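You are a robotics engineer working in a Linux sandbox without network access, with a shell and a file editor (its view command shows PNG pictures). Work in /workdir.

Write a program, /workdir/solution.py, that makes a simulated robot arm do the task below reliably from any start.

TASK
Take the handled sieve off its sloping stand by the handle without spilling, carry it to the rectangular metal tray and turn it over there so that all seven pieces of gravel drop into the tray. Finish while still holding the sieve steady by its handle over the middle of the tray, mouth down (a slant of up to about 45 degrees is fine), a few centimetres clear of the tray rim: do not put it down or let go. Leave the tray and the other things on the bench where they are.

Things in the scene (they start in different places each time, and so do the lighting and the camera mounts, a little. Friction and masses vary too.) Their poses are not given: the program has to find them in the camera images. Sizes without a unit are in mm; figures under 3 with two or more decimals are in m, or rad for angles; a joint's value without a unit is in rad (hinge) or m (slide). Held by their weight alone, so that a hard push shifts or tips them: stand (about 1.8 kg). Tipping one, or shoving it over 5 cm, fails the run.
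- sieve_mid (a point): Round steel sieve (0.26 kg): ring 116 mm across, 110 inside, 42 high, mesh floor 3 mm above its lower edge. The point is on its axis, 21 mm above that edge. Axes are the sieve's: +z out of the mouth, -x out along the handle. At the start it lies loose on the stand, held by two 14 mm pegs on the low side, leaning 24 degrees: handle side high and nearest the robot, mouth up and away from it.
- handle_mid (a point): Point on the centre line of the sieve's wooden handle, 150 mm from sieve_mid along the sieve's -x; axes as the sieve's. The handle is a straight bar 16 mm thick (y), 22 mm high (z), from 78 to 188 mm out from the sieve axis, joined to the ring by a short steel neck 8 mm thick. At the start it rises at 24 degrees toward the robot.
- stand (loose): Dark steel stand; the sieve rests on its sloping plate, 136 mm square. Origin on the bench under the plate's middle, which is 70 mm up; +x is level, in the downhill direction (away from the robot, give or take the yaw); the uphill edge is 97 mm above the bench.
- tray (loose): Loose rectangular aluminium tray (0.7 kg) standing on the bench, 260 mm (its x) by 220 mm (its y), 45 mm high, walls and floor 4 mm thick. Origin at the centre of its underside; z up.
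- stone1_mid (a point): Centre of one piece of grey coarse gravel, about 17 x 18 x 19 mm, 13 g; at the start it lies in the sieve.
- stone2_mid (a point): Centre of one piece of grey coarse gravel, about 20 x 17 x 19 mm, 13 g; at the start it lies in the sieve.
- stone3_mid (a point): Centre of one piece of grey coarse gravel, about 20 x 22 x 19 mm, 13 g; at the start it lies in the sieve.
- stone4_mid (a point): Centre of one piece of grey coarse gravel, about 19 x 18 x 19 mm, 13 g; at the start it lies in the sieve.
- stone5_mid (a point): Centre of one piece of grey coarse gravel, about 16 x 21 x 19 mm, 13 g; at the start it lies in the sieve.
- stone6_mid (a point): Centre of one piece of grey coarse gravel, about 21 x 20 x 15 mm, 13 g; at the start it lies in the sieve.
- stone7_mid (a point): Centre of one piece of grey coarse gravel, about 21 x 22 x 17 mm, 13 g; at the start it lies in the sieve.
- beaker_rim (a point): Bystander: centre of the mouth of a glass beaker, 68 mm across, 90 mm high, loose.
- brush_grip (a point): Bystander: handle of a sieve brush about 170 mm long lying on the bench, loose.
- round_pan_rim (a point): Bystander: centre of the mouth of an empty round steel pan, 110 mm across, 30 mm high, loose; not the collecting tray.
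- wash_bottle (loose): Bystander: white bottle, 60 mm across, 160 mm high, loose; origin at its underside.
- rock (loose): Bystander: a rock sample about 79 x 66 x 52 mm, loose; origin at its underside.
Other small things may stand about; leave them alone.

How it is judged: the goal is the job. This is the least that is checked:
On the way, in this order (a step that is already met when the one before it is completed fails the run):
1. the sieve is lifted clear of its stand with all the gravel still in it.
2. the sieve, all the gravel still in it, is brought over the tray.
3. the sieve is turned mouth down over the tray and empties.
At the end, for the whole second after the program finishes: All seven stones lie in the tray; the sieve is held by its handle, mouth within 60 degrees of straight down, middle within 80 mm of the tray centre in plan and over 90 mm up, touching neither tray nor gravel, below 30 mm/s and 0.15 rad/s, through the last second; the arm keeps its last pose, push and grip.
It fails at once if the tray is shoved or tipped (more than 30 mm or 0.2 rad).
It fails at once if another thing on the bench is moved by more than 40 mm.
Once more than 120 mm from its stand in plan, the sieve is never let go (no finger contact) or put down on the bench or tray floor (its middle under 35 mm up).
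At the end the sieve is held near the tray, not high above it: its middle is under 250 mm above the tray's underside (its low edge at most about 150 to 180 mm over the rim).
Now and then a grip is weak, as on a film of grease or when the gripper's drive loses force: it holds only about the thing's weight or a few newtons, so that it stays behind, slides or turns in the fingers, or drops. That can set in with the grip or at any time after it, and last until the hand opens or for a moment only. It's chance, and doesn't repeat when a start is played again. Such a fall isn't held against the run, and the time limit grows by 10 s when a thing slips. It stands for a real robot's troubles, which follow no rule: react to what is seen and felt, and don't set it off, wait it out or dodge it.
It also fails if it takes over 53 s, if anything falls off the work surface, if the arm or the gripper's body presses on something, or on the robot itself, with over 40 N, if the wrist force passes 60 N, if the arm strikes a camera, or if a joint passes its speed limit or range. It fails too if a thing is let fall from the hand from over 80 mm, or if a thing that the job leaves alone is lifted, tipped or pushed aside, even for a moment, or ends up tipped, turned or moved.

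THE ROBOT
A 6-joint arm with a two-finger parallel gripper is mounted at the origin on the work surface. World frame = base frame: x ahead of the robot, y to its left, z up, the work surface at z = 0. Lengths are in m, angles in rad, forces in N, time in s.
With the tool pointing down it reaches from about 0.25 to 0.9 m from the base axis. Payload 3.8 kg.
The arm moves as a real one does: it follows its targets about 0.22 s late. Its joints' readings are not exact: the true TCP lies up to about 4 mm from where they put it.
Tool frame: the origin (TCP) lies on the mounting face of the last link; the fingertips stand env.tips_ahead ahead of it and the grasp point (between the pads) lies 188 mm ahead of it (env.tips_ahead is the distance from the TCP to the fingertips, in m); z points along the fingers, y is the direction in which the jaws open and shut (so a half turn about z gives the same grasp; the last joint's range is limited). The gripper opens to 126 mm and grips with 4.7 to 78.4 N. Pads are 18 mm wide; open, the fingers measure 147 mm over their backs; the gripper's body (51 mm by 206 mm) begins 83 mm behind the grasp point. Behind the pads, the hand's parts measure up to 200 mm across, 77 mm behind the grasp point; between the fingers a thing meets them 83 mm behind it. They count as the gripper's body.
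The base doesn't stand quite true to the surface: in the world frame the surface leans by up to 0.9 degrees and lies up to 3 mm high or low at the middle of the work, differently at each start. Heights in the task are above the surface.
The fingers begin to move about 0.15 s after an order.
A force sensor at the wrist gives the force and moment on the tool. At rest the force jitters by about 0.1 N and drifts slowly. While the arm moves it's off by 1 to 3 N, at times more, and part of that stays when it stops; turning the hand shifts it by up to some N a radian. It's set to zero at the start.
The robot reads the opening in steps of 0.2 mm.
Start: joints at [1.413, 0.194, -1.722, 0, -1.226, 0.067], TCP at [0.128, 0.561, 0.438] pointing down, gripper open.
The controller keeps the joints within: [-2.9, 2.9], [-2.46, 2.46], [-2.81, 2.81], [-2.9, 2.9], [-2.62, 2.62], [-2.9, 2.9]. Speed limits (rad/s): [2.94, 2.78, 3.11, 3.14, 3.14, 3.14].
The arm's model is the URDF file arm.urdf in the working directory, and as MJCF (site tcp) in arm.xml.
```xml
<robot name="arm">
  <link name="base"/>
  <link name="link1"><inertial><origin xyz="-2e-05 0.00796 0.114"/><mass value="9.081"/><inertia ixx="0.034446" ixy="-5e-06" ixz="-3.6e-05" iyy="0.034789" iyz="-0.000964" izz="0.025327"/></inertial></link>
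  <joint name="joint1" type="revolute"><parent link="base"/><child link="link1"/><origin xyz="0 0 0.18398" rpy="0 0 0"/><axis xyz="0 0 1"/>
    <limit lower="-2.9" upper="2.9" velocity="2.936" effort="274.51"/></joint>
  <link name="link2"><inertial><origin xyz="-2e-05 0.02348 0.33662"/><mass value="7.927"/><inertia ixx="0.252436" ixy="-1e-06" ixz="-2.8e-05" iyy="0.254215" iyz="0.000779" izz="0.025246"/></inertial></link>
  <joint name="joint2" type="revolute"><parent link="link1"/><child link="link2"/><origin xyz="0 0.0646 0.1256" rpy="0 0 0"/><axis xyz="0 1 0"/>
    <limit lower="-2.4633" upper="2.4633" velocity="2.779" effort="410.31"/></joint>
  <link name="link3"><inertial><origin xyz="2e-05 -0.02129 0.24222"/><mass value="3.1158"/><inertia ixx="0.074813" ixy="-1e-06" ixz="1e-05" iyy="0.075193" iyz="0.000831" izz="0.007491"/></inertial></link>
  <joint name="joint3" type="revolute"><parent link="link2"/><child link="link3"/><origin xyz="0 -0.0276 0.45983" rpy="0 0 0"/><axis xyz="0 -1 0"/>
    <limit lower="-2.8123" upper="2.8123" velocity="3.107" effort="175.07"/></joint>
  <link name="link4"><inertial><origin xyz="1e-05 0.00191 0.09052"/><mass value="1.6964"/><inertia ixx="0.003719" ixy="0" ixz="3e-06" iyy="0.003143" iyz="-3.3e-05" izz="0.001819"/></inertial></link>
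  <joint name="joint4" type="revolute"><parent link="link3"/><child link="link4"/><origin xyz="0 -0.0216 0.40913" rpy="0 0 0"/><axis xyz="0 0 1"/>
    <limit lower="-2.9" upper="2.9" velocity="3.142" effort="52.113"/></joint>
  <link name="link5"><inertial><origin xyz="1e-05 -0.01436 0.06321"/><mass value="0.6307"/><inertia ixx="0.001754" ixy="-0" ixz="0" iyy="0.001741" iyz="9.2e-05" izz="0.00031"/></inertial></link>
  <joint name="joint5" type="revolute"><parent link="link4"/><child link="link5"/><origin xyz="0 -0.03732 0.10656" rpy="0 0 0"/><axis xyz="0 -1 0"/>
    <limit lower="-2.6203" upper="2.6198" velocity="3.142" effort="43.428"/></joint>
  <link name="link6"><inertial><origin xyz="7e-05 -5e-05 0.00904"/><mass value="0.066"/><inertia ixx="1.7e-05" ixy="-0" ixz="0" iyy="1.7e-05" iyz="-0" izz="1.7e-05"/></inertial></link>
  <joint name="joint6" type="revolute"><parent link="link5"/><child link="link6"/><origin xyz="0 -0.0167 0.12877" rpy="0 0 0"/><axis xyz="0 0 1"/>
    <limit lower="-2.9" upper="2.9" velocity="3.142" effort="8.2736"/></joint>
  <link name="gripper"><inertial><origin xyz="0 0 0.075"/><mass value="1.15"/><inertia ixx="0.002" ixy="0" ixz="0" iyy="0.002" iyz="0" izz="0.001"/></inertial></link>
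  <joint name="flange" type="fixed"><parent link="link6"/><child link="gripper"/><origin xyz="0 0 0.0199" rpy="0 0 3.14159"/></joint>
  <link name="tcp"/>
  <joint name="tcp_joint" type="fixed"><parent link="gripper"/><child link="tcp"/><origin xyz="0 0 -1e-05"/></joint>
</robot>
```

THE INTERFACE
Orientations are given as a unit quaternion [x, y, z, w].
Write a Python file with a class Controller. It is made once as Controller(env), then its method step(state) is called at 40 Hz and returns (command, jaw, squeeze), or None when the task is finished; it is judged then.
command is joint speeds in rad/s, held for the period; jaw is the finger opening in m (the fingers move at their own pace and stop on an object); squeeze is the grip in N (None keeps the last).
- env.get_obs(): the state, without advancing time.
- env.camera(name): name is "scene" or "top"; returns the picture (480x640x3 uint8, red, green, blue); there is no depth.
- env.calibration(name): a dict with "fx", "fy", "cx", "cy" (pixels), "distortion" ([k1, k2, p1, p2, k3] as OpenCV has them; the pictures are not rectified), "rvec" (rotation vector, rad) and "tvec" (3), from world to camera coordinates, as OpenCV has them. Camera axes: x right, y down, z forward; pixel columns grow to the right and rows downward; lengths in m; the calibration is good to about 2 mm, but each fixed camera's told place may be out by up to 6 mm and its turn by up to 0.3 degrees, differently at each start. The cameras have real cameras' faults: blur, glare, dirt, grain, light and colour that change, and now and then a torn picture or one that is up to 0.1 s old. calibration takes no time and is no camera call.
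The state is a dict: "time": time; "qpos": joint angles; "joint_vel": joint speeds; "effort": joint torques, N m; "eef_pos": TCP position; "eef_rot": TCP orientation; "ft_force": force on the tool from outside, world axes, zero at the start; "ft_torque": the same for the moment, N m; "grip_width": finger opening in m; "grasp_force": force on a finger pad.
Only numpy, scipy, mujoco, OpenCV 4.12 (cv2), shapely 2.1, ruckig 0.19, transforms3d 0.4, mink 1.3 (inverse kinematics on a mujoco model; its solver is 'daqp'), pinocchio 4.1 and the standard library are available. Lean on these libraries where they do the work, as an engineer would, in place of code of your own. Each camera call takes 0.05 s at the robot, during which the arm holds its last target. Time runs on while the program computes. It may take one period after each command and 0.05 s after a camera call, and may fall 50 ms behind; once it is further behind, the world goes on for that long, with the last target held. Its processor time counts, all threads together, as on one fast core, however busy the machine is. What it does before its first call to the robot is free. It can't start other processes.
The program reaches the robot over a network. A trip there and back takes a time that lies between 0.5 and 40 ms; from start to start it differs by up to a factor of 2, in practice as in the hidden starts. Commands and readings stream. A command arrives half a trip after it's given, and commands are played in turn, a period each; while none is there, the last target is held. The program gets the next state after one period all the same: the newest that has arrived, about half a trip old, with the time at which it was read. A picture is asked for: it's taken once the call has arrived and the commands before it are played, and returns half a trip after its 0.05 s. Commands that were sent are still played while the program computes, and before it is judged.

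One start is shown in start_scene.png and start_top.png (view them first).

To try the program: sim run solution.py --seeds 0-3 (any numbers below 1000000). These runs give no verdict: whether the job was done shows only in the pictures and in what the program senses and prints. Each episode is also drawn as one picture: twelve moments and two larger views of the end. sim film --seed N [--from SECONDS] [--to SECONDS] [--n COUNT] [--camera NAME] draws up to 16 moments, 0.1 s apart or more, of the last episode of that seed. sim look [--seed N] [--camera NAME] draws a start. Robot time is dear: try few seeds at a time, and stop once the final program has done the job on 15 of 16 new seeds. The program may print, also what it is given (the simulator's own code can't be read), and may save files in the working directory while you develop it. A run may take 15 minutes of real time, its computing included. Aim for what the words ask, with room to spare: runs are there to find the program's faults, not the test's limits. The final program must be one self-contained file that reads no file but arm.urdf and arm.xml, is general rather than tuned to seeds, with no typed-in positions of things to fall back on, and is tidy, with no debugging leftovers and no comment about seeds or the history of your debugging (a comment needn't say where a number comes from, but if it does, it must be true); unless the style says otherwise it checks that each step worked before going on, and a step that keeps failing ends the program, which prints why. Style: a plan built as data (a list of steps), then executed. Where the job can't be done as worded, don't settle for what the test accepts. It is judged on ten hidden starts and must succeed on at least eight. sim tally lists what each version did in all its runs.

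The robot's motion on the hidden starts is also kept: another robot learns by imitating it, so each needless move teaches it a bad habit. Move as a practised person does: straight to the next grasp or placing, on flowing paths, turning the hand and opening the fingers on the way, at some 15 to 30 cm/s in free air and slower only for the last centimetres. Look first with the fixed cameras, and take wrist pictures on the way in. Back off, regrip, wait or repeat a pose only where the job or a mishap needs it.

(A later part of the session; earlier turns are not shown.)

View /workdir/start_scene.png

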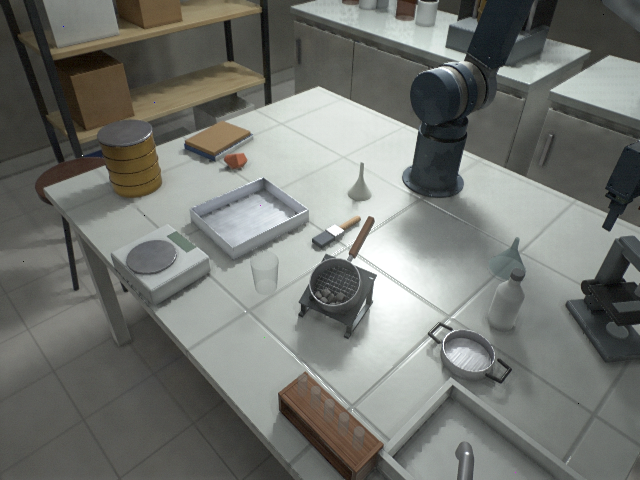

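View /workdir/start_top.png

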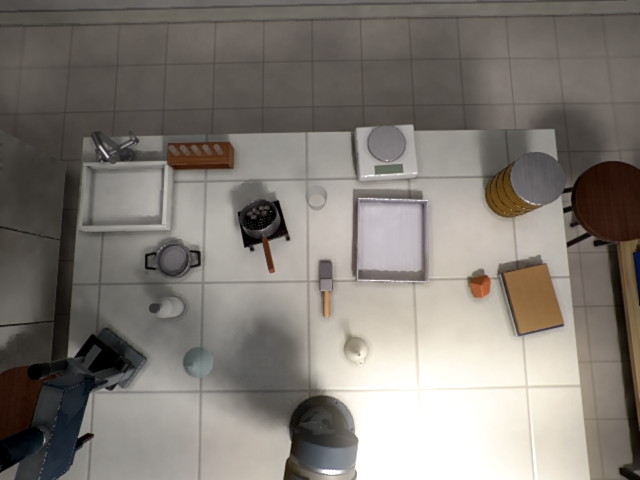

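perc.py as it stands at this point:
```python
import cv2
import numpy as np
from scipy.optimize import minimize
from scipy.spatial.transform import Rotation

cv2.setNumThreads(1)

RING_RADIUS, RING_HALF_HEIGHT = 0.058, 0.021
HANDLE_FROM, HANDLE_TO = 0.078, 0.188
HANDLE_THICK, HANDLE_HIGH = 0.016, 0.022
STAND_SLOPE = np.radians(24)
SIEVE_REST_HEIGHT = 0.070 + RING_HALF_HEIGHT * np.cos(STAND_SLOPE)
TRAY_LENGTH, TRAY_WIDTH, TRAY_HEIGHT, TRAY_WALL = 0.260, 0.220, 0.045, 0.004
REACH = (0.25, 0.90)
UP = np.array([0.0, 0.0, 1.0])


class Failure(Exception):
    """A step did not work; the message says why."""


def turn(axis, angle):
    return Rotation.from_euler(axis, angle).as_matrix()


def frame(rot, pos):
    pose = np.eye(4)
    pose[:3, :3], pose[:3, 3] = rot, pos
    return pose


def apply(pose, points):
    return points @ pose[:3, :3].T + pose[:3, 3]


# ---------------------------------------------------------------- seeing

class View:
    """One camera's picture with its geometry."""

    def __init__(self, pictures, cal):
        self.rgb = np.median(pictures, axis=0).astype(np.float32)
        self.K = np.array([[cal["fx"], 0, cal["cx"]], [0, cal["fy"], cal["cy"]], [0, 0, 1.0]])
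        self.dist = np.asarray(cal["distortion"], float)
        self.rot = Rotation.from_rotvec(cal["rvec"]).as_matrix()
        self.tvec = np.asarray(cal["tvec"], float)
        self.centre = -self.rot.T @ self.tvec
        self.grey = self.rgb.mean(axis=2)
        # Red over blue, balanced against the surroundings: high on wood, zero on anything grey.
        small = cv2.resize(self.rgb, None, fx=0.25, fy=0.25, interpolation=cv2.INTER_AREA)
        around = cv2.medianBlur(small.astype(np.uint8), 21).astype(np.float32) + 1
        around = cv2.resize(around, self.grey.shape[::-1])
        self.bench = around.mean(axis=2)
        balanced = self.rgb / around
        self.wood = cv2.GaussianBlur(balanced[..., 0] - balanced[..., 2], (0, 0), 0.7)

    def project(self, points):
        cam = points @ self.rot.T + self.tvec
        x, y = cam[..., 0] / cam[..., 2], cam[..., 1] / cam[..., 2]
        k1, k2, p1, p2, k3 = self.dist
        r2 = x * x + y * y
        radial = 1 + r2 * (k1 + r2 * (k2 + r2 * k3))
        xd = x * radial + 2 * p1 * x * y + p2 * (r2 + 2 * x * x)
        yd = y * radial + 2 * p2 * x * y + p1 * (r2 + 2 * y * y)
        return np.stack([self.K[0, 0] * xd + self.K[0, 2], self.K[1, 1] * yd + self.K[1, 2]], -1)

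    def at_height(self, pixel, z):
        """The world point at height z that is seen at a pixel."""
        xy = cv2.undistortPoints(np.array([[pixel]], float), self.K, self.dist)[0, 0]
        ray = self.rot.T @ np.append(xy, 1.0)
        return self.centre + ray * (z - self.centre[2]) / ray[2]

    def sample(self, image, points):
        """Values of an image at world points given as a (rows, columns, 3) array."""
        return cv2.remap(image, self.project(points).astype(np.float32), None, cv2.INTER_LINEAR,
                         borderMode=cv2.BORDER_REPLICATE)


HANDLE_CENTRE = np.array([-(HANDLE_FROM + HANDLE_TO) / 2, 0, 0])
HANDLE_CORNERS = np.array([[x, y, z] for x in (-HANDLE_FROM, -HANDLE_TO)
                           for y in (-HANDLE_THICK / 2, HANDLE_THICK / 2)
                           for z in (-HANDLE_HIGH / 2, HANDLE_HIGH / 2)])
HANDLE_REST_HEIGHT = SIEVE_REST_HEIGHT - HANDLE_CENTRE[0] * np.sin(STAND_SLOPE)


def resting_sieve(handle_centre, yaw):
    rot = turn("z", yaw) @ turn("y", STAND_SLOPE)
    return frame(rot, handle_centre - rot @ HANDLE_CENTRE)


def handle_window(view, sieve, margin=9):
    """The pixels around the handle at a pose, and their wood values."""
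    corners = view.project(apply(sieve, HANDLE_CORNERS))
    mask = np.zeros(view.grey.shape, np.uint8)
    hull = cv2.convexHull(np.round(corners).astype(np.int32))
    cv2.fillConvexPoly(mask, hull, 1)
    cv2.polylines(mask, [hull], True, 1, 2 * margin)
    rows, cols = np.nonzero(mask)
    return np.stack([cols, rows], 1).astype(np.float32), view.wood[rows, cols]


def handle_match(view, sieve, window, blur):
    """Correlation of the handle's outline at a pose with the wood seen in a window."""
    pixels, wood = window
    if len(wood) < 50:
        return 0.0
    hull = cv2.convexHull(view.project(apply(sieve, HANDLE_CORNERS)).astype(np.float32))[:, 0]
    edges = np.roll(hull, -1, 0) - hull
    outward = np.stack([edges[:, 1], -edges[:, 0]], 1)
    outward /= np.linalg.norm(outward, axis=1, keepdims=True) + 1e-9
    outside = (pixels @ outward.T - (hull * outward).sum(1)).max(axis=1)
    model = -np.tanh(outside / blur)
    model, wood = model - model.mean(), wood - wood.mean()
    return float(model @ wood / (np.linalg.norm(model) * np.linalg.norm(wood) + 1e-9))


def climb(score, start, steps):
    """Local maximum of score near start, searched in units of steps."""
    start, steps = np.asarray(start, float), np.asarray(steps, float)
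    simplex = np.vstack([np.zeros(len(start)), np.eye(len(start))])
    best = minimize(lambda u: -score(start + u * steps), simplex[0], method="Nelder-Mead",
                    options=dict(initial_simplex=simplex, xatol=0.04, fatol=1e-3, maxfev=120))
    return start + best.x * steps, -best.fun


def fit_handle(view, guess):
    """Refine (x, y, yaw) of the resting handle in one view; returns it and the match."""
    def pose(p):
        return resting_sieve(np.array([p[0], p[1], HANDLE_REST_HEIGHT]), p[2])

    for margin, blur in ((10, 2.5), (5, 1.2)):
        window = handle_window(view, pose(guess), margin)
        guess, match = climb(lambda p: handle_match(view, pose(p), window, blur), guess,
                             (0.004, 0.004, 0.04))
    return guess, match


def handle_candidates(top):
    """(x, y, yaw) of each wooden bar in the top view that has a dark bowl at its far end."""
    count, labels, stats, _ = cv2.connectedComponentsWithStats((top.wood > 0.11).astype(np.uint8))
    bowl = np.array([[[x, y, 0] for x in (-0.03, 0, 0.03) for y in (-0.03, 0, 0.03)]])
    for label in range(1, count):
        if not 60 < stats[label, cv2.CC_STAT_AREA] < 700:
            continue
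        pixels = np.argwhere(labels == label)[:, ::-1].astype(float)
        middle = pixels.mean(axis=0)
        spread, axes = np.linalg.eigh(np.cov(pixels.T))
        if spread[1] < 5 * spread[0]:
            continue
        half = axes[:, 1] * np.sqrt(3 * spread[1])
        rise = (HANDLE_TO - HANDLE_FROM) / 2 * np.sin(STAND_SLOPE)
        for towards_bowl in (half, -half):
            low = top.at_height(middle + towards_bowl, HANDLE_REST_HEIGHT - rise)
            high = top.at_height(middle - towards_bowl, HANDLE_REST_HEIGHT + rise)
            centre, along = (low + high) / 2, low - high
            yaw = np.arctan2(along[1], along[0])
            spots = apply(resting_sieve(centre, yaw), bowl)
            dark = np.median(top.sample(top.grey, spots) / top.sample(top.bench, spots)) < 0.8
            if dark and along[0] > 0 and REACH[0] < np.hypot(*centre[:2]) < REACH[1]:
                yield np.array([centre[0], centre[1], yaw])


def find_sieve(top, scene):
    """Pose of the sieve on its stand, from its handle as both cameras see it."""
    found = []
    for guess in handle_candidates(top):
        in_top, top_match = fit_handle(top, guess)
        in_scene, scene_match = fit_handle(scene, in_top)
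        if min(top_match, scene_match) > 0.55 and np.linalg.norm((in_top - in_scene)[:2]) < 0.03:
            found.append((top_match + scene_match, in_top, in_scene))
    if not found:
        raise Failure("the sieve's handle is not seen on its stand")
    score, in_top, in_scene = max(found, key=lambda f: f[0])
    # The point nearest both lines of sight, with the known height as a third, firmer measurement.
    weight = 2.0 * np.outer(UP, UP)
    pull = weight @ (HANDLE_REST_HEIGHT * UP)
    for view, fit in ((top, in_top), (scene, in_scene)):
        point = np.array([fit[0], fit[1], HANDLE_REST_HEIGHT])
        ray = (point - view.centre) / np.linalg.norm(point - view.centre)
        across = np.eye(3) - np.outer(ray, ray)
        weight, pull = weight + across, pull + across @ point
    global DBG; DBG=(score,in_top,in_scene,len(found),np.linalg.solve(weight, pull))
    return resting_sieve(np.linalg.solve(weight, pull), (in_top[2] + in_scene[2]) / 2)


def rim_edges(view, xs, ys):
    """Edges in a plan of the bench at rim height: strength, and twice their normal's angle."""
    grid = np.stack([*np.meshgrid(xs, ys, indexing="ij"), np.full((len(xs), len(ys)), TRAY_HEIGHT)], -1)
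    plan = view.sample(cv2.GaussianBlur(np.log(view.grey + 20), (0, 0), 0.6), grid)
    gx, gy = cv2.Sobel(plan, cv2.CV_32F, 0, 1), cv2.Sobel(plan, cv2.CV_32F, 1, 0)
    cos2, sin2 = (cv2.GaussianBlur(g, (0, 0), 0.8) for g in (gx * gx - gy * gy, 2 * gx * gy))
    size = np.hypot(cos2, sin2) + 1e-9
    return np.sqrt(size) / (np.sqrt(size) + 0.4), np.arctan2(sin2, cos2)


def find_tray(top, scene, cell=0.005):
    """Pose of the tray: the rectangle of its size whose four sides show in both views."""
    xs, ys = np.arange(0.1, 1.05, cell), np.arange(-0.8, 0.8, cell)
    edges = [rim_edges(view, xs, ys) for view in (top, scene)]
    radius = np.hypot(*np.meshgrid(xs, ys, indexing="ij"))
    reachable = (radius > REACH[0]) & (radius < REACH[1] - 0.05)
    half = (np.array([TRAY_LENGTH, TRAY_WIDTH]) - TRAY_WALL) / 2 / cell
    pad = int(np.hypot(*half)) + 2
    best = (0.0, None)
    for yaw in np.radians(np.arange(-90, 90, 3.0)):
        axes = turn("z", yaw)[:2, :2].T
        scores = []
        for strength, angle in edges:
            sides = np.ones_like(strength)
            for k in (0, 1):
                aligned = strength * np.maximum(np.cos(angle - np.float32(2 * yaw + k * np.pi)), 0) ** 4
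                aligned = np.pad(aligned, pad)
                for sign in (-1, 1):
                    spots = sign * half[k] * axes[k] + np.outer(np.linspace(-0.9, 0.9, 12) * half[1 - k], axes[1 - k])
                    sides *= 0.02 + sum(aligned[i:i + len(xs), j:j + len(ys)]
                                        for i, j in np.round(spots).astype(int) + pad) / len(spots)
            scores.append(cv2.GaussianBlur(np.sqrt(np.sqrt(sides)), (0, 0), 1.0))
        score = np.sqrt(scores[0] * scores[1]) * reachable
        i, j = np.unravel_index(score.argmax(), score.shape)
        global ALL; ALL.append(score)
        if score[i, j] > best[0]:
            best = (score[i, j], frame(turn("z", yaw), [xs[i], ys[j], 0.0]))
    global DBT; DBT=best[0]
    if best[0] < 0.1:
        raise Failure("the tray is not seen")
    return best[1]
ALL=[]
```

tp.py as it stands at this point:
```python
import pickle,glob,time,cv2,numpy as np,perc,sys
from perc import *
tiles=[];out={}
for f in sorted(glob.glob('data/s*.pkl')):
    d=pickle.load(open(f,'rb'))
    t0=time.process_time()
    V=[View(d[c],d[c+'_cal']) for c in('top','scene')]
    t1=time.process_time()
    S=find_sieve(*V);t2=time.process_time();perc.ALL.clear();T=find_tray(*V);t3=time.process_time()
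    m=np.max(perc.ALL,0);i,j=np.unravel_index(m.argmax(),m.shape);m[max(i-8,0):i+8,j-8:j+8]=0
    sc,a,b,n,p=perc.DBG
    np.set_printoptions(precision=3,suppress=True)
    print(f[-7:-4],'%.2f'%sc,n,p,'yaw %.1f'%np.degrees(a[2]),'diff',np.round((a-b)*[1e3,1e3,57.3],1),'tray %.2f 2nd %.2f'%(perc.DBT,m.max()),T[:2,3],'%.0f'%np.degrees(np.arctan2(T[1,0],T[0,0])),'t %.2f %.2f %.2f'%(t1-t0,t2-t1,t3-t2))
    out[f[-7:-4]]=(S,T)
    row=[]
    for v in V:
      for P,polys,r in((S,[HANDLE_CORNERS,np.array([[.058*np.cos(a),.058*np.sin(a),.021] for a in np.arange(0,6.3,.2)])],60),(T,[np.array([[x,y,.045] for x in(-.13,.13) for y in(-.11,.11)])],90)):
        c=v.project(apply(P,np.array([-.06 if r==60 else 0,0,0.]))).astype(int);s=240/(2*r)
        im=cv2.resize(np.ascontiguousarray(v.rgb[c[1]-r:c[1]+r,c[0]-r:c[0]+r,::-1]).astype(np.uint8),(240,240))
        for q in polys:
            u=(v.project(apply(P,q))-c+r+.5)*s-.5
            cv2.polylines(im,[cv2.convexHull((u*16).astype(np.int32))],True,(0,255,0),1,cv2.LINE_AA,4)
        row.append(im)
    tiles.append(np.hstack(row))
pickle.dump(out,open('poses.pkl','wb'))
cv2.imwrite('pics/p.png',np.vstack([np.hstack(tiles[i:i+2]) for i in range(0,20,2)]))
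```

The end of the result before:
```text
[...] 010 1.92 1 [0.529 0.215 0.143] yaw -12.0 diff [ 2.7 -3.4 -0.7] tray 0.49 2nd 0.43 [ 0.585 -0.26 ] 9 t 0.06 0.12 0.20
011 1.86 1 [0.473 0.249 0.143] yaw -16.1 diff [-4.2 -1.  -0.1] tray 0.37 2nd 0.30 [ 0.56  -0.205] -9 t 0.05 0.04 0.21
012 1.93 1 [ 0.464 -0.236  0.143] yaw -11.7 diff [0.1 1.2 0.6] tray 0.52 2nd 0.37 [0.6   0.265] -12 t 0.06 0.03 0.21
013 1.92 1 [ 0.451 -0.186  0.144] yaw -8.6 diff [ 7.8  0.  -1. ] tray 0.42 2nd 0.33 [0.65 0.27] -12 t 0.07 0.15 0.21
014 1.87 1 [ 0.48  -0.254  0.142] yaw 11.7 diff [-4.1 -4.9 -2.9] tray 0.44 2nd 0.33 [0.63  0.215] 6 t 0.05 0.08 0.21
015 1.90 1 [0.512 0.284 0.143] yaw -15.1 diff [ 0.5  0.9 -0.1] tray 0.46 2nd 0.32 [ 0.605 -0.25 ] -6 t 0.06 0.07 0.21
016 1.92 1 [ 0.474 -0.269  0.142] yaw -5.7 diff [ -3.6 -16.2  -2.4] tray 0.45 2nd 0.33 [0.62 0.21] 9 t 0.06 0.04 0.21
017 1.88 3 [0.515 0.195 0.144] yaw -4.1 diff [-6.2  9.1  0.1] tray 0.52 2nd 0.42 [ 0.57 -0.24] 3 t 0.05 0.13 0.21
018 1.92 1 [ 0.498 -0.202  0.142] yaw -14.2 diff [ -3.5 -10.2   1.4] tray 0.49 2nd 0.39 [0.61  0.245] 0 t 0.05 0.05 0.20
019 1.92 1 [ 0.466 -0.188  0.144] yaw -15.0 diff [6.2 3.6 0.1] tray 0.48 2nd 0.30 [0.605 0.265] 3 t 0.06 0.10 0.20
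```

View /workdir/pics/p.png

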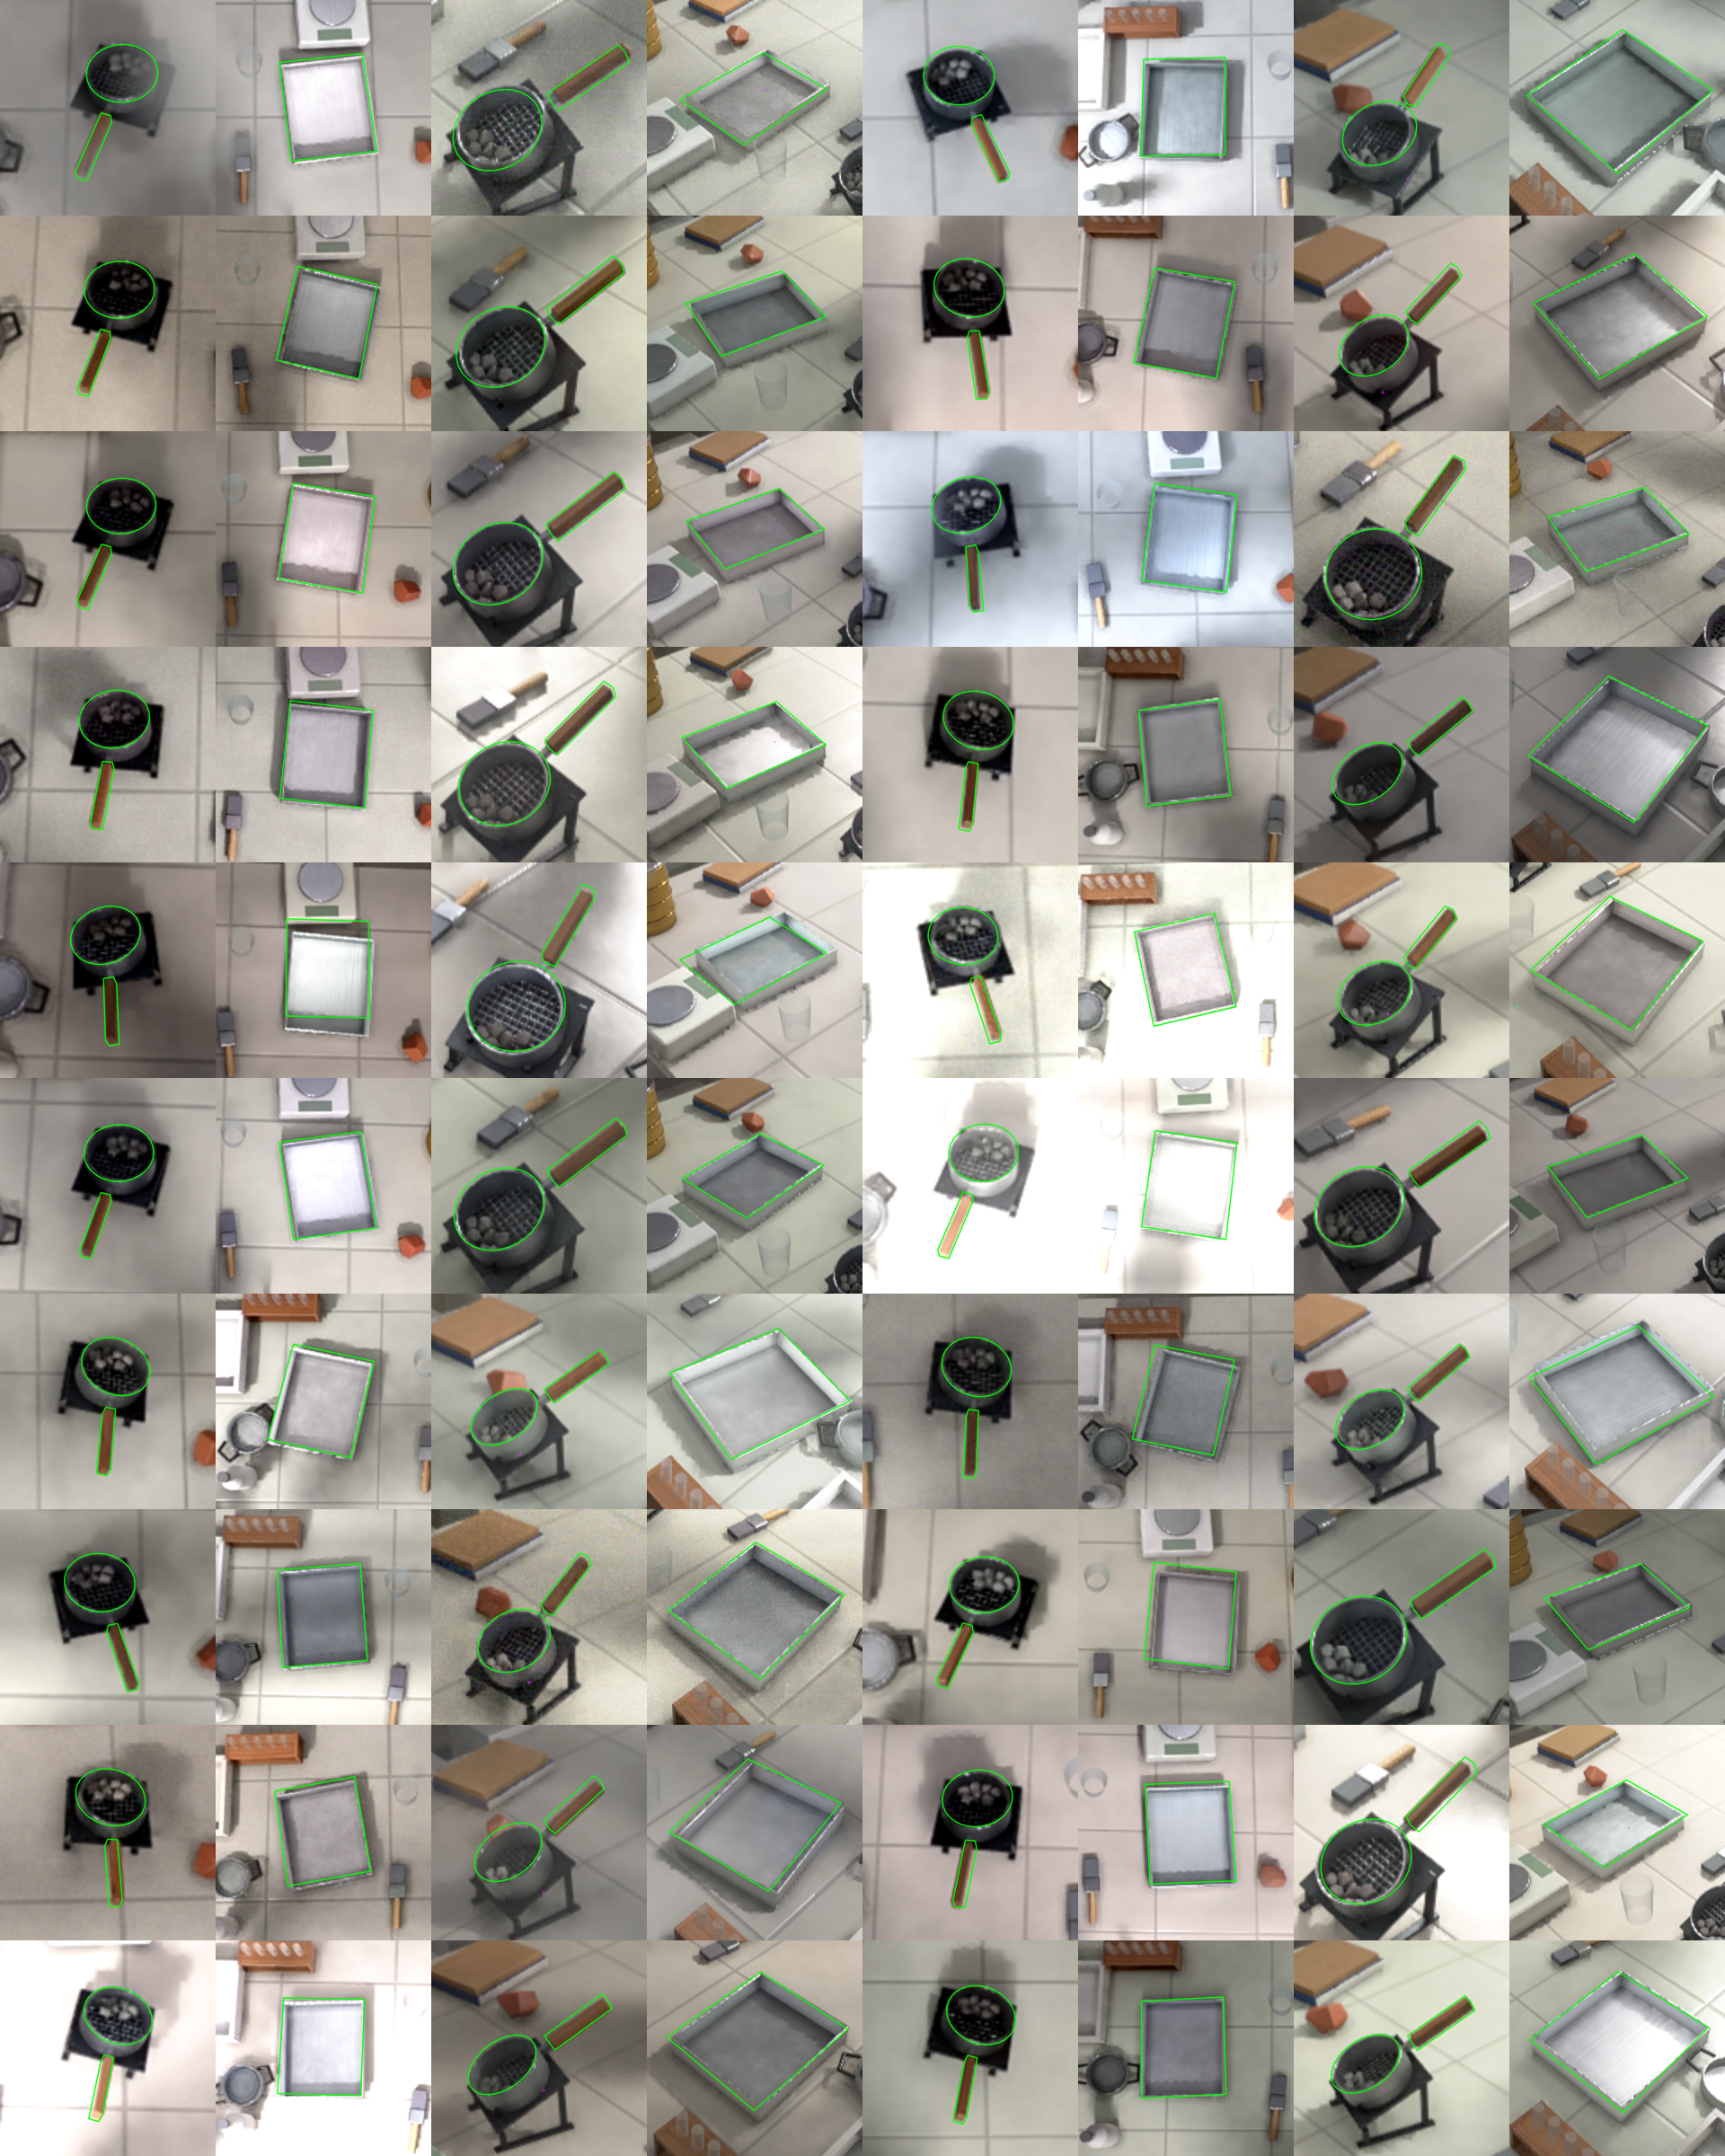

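```bash
cd /workdir; python - <<'E'
s=open('perc.py').read()
i=s.index('def rim_edges')
s=s[:i]+'''def plan_edges(view, xs, ys, z):
    """Edges in a plan of the bench at height z: strength, cosine and sine of twice their normal."""
    grid = np.stack([*np.meshgrid(xs, ys, indexing="ij"), np.full((len(xs), len(ys)), z)], -1)
    plan = view.sample(cv2.GaussianBlur(np.log(view.grey + 20), (0, 0), 0.6), grid)
    gx, gy = cv2.Sobel(plan, cv2.CV_32F, 0, 1), cv2.Sobel(plan, cv2.CV_32F, 1, 0)
    cos2, sin2 = (cv2.GaussianBlur(g, (0, 0), 0.7) for g in (gx * gx - gy * gy, 2 * gx * gy))
    size = np.hypot(cos2, sin2) + 1e-9
    return np.sqrt(size) / (np.sqrt(size) + 0.2), cos2 / size, sin2 / size


def rectangle_score(edges, yaw, half):
    """For every cell of a plan, how well all four sides of a rectangle centred there show."""
    strength, cos2, sin2 = edges
    rows, cols = strength.shape
    pad = int(np.hypot(*half)) + 2
    axes = turn("z", yaw)[:2, :2].T
    facing = cos2 * np.float32(np.cos(2 * yaw)) + sin2 * np.float32(np.sin(2 * yaw))
    score = np.ones_like(strength)
    for k, sense in ((0, 1), (1, -1)):
        aligned = np.pad(strength * np.square(np.square(np.maximum(sense * facing, 0))), pad)
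        along = np.outer(np.linspace(-0.9, 0.9, 10) * half[1 - k], axes[1 - k])
        for side in (-half[k], half[k]):
            spots = np.round(side * axes[k] + along).astype(int) + pad
            score *= 0.05 + sum(aligned[i:i + rows, j:j + cols] for i, j in spots) / len(spots)
    return np.sqrt(np.sqrt(score))


def find_tray(top, scene, cell=0.005):
    """Centre of the tray: the box of its size whose rim and foot show in both views."""
    xs, ys = np.arange(0.15, 1.0, cell), np.arange(-0.7, 0.7, cell)
    plans = [[plan_edges(view, xs, ys, z) for z in (TRAY_HEIGHT, TRAY_WALL / 2)] for view in (top, scene)]
    radius = np.hypot(*np.meshgrid(xs, ys, indexing="ij"))
    reachable = (radius > REACH[0]) & (radius < REACH[1] - 0.05)
    half = (np.array([TRAY_LENGTH, TRAY_WIDTH]) - TRAY_WALL) / 2 / cell
    best, centre = 0.0, None
    for yaw in np.radians(np.arange(-90, 90, 3.6)):
        score = reachable.astype(np.float32)
        for rim, foot in plans:
            in_view = rectangle_score(rim, yaw, half) * np.sqrt(rectangle_score(foot, yaw, half))
            # The spread allows for the cameras' mounting errors.
            score *= cv2.GaussianBlur(cv2.dilate(in_view, np.ones((3, 3), np.uint8)), (0, 0), 1.0)
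        i, j = np.unravel_index(score.argmax(), score.shape)
        ALL.append(np.cbrt(score))
        if score[i, j] > best:
            best, centre = score[i, j], frame(turn("z", yaw), [xs[i], ys[j], 0.0])
    global DBT; DBT=np.cbrt(best)
    if np.cbrt(best) < 0.1:
        raise Failure("the tray is not seen")
    return centre
ALL=[]
'''
open('perc.py','w').write(s)
E
sed -i 's/m\[max(i-8,0):i+8,j-8:j+8\]=0/m[max(i-6,0):i+7,j-6:j+7]=0/' tp.py
OMP_NUM_THREADS=1 python tp.py | cut -c1-4,60-
```

View /workdir/pics/p.png

```text
000 .8] tray 0.63 2nd 0.54 [ 0.61 -0.2 ] 7 t 0.07 0.09 0.15
001 -2.7] tray 0.76 2nd 0.64 [0.615 0.27 ] -0 t 0.06 0.04 0.15
002 .3] tray 0.70 2nd 0.50 [ 0.595 -0.21 ] -11 t 0.06 0.14 0.15
003   -0.6] tray 0.61 2nd 0.49 [0.585 0.19 ] -11 t 0.06 0.09 0.14
004 .2] tray 0.61 2nd 0.48 [ 0.585 -0.255] -11 t 0.05 0.13 0.14
005 ] tray 0.54 2nd 0.47 [ 0.595 -0.22 ] -7 t 0.06 0.08 0.14
006 7] tray 0.75 2nd 0.64 [ 0.615 -0.23 ] -4 t 0.06 0.16 0.14
007 -0. ] tray 0.68 2nd 0.50 [0.615 0.255] 7 t 0.06 0.09 0.15
008 2] tray 0.60 2nd 0.55 [ 0.61  -0.245] -4 t 0.05 0.07 0.14
009 2.4] tray 0.66 2nd 0.54 [0.64 0.2 ] 11 t 0.06 0.04 0.14
010 .7] tray 0.67 2nd 0.58 [ 0.585 -0.26 ] 7 t 0.06 0.12 0.14
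011 .1] tray 0.57 2nd 0.41 [ 0.56  -0.205] -11 t 0.05 0.03 0.14
012 .6] tray 0.69 2nd 0.59 [0.595 0.265] -11 t 0.06 0.03 0.14
013 -1. ] tray 0.63 2nd 0.48 [0.645 0.26 ] -14 t 0.06 0.15 0.14
014 -2.9] tray 0.66 2nd 0.54 [0.63  0.215] 7 t 0.05 0.08 0.15
015 .1] tray 0.61 2nd 0.52 [ 0.59 -0.25] -4 t 0.06 0.07 0.15
016 2  -2.4] tray 0.66 2nd 0.57 [0.615 0.21 ] 11 t 0.06 0.04 0.14
017 1] tray 0.70 2nd 0.62 [ 0.57  -0.245] 4 t 0.05 0.12 0.15
018 .2   1.4] tray 0.71 2nd 0.58 [0.61  0.245] -0 t 0.05 0.05 0.15
019 .1] tray 0.63 2nd 0.52 [0.6  0.26] -0 t 0.06 0.10 0.15
```

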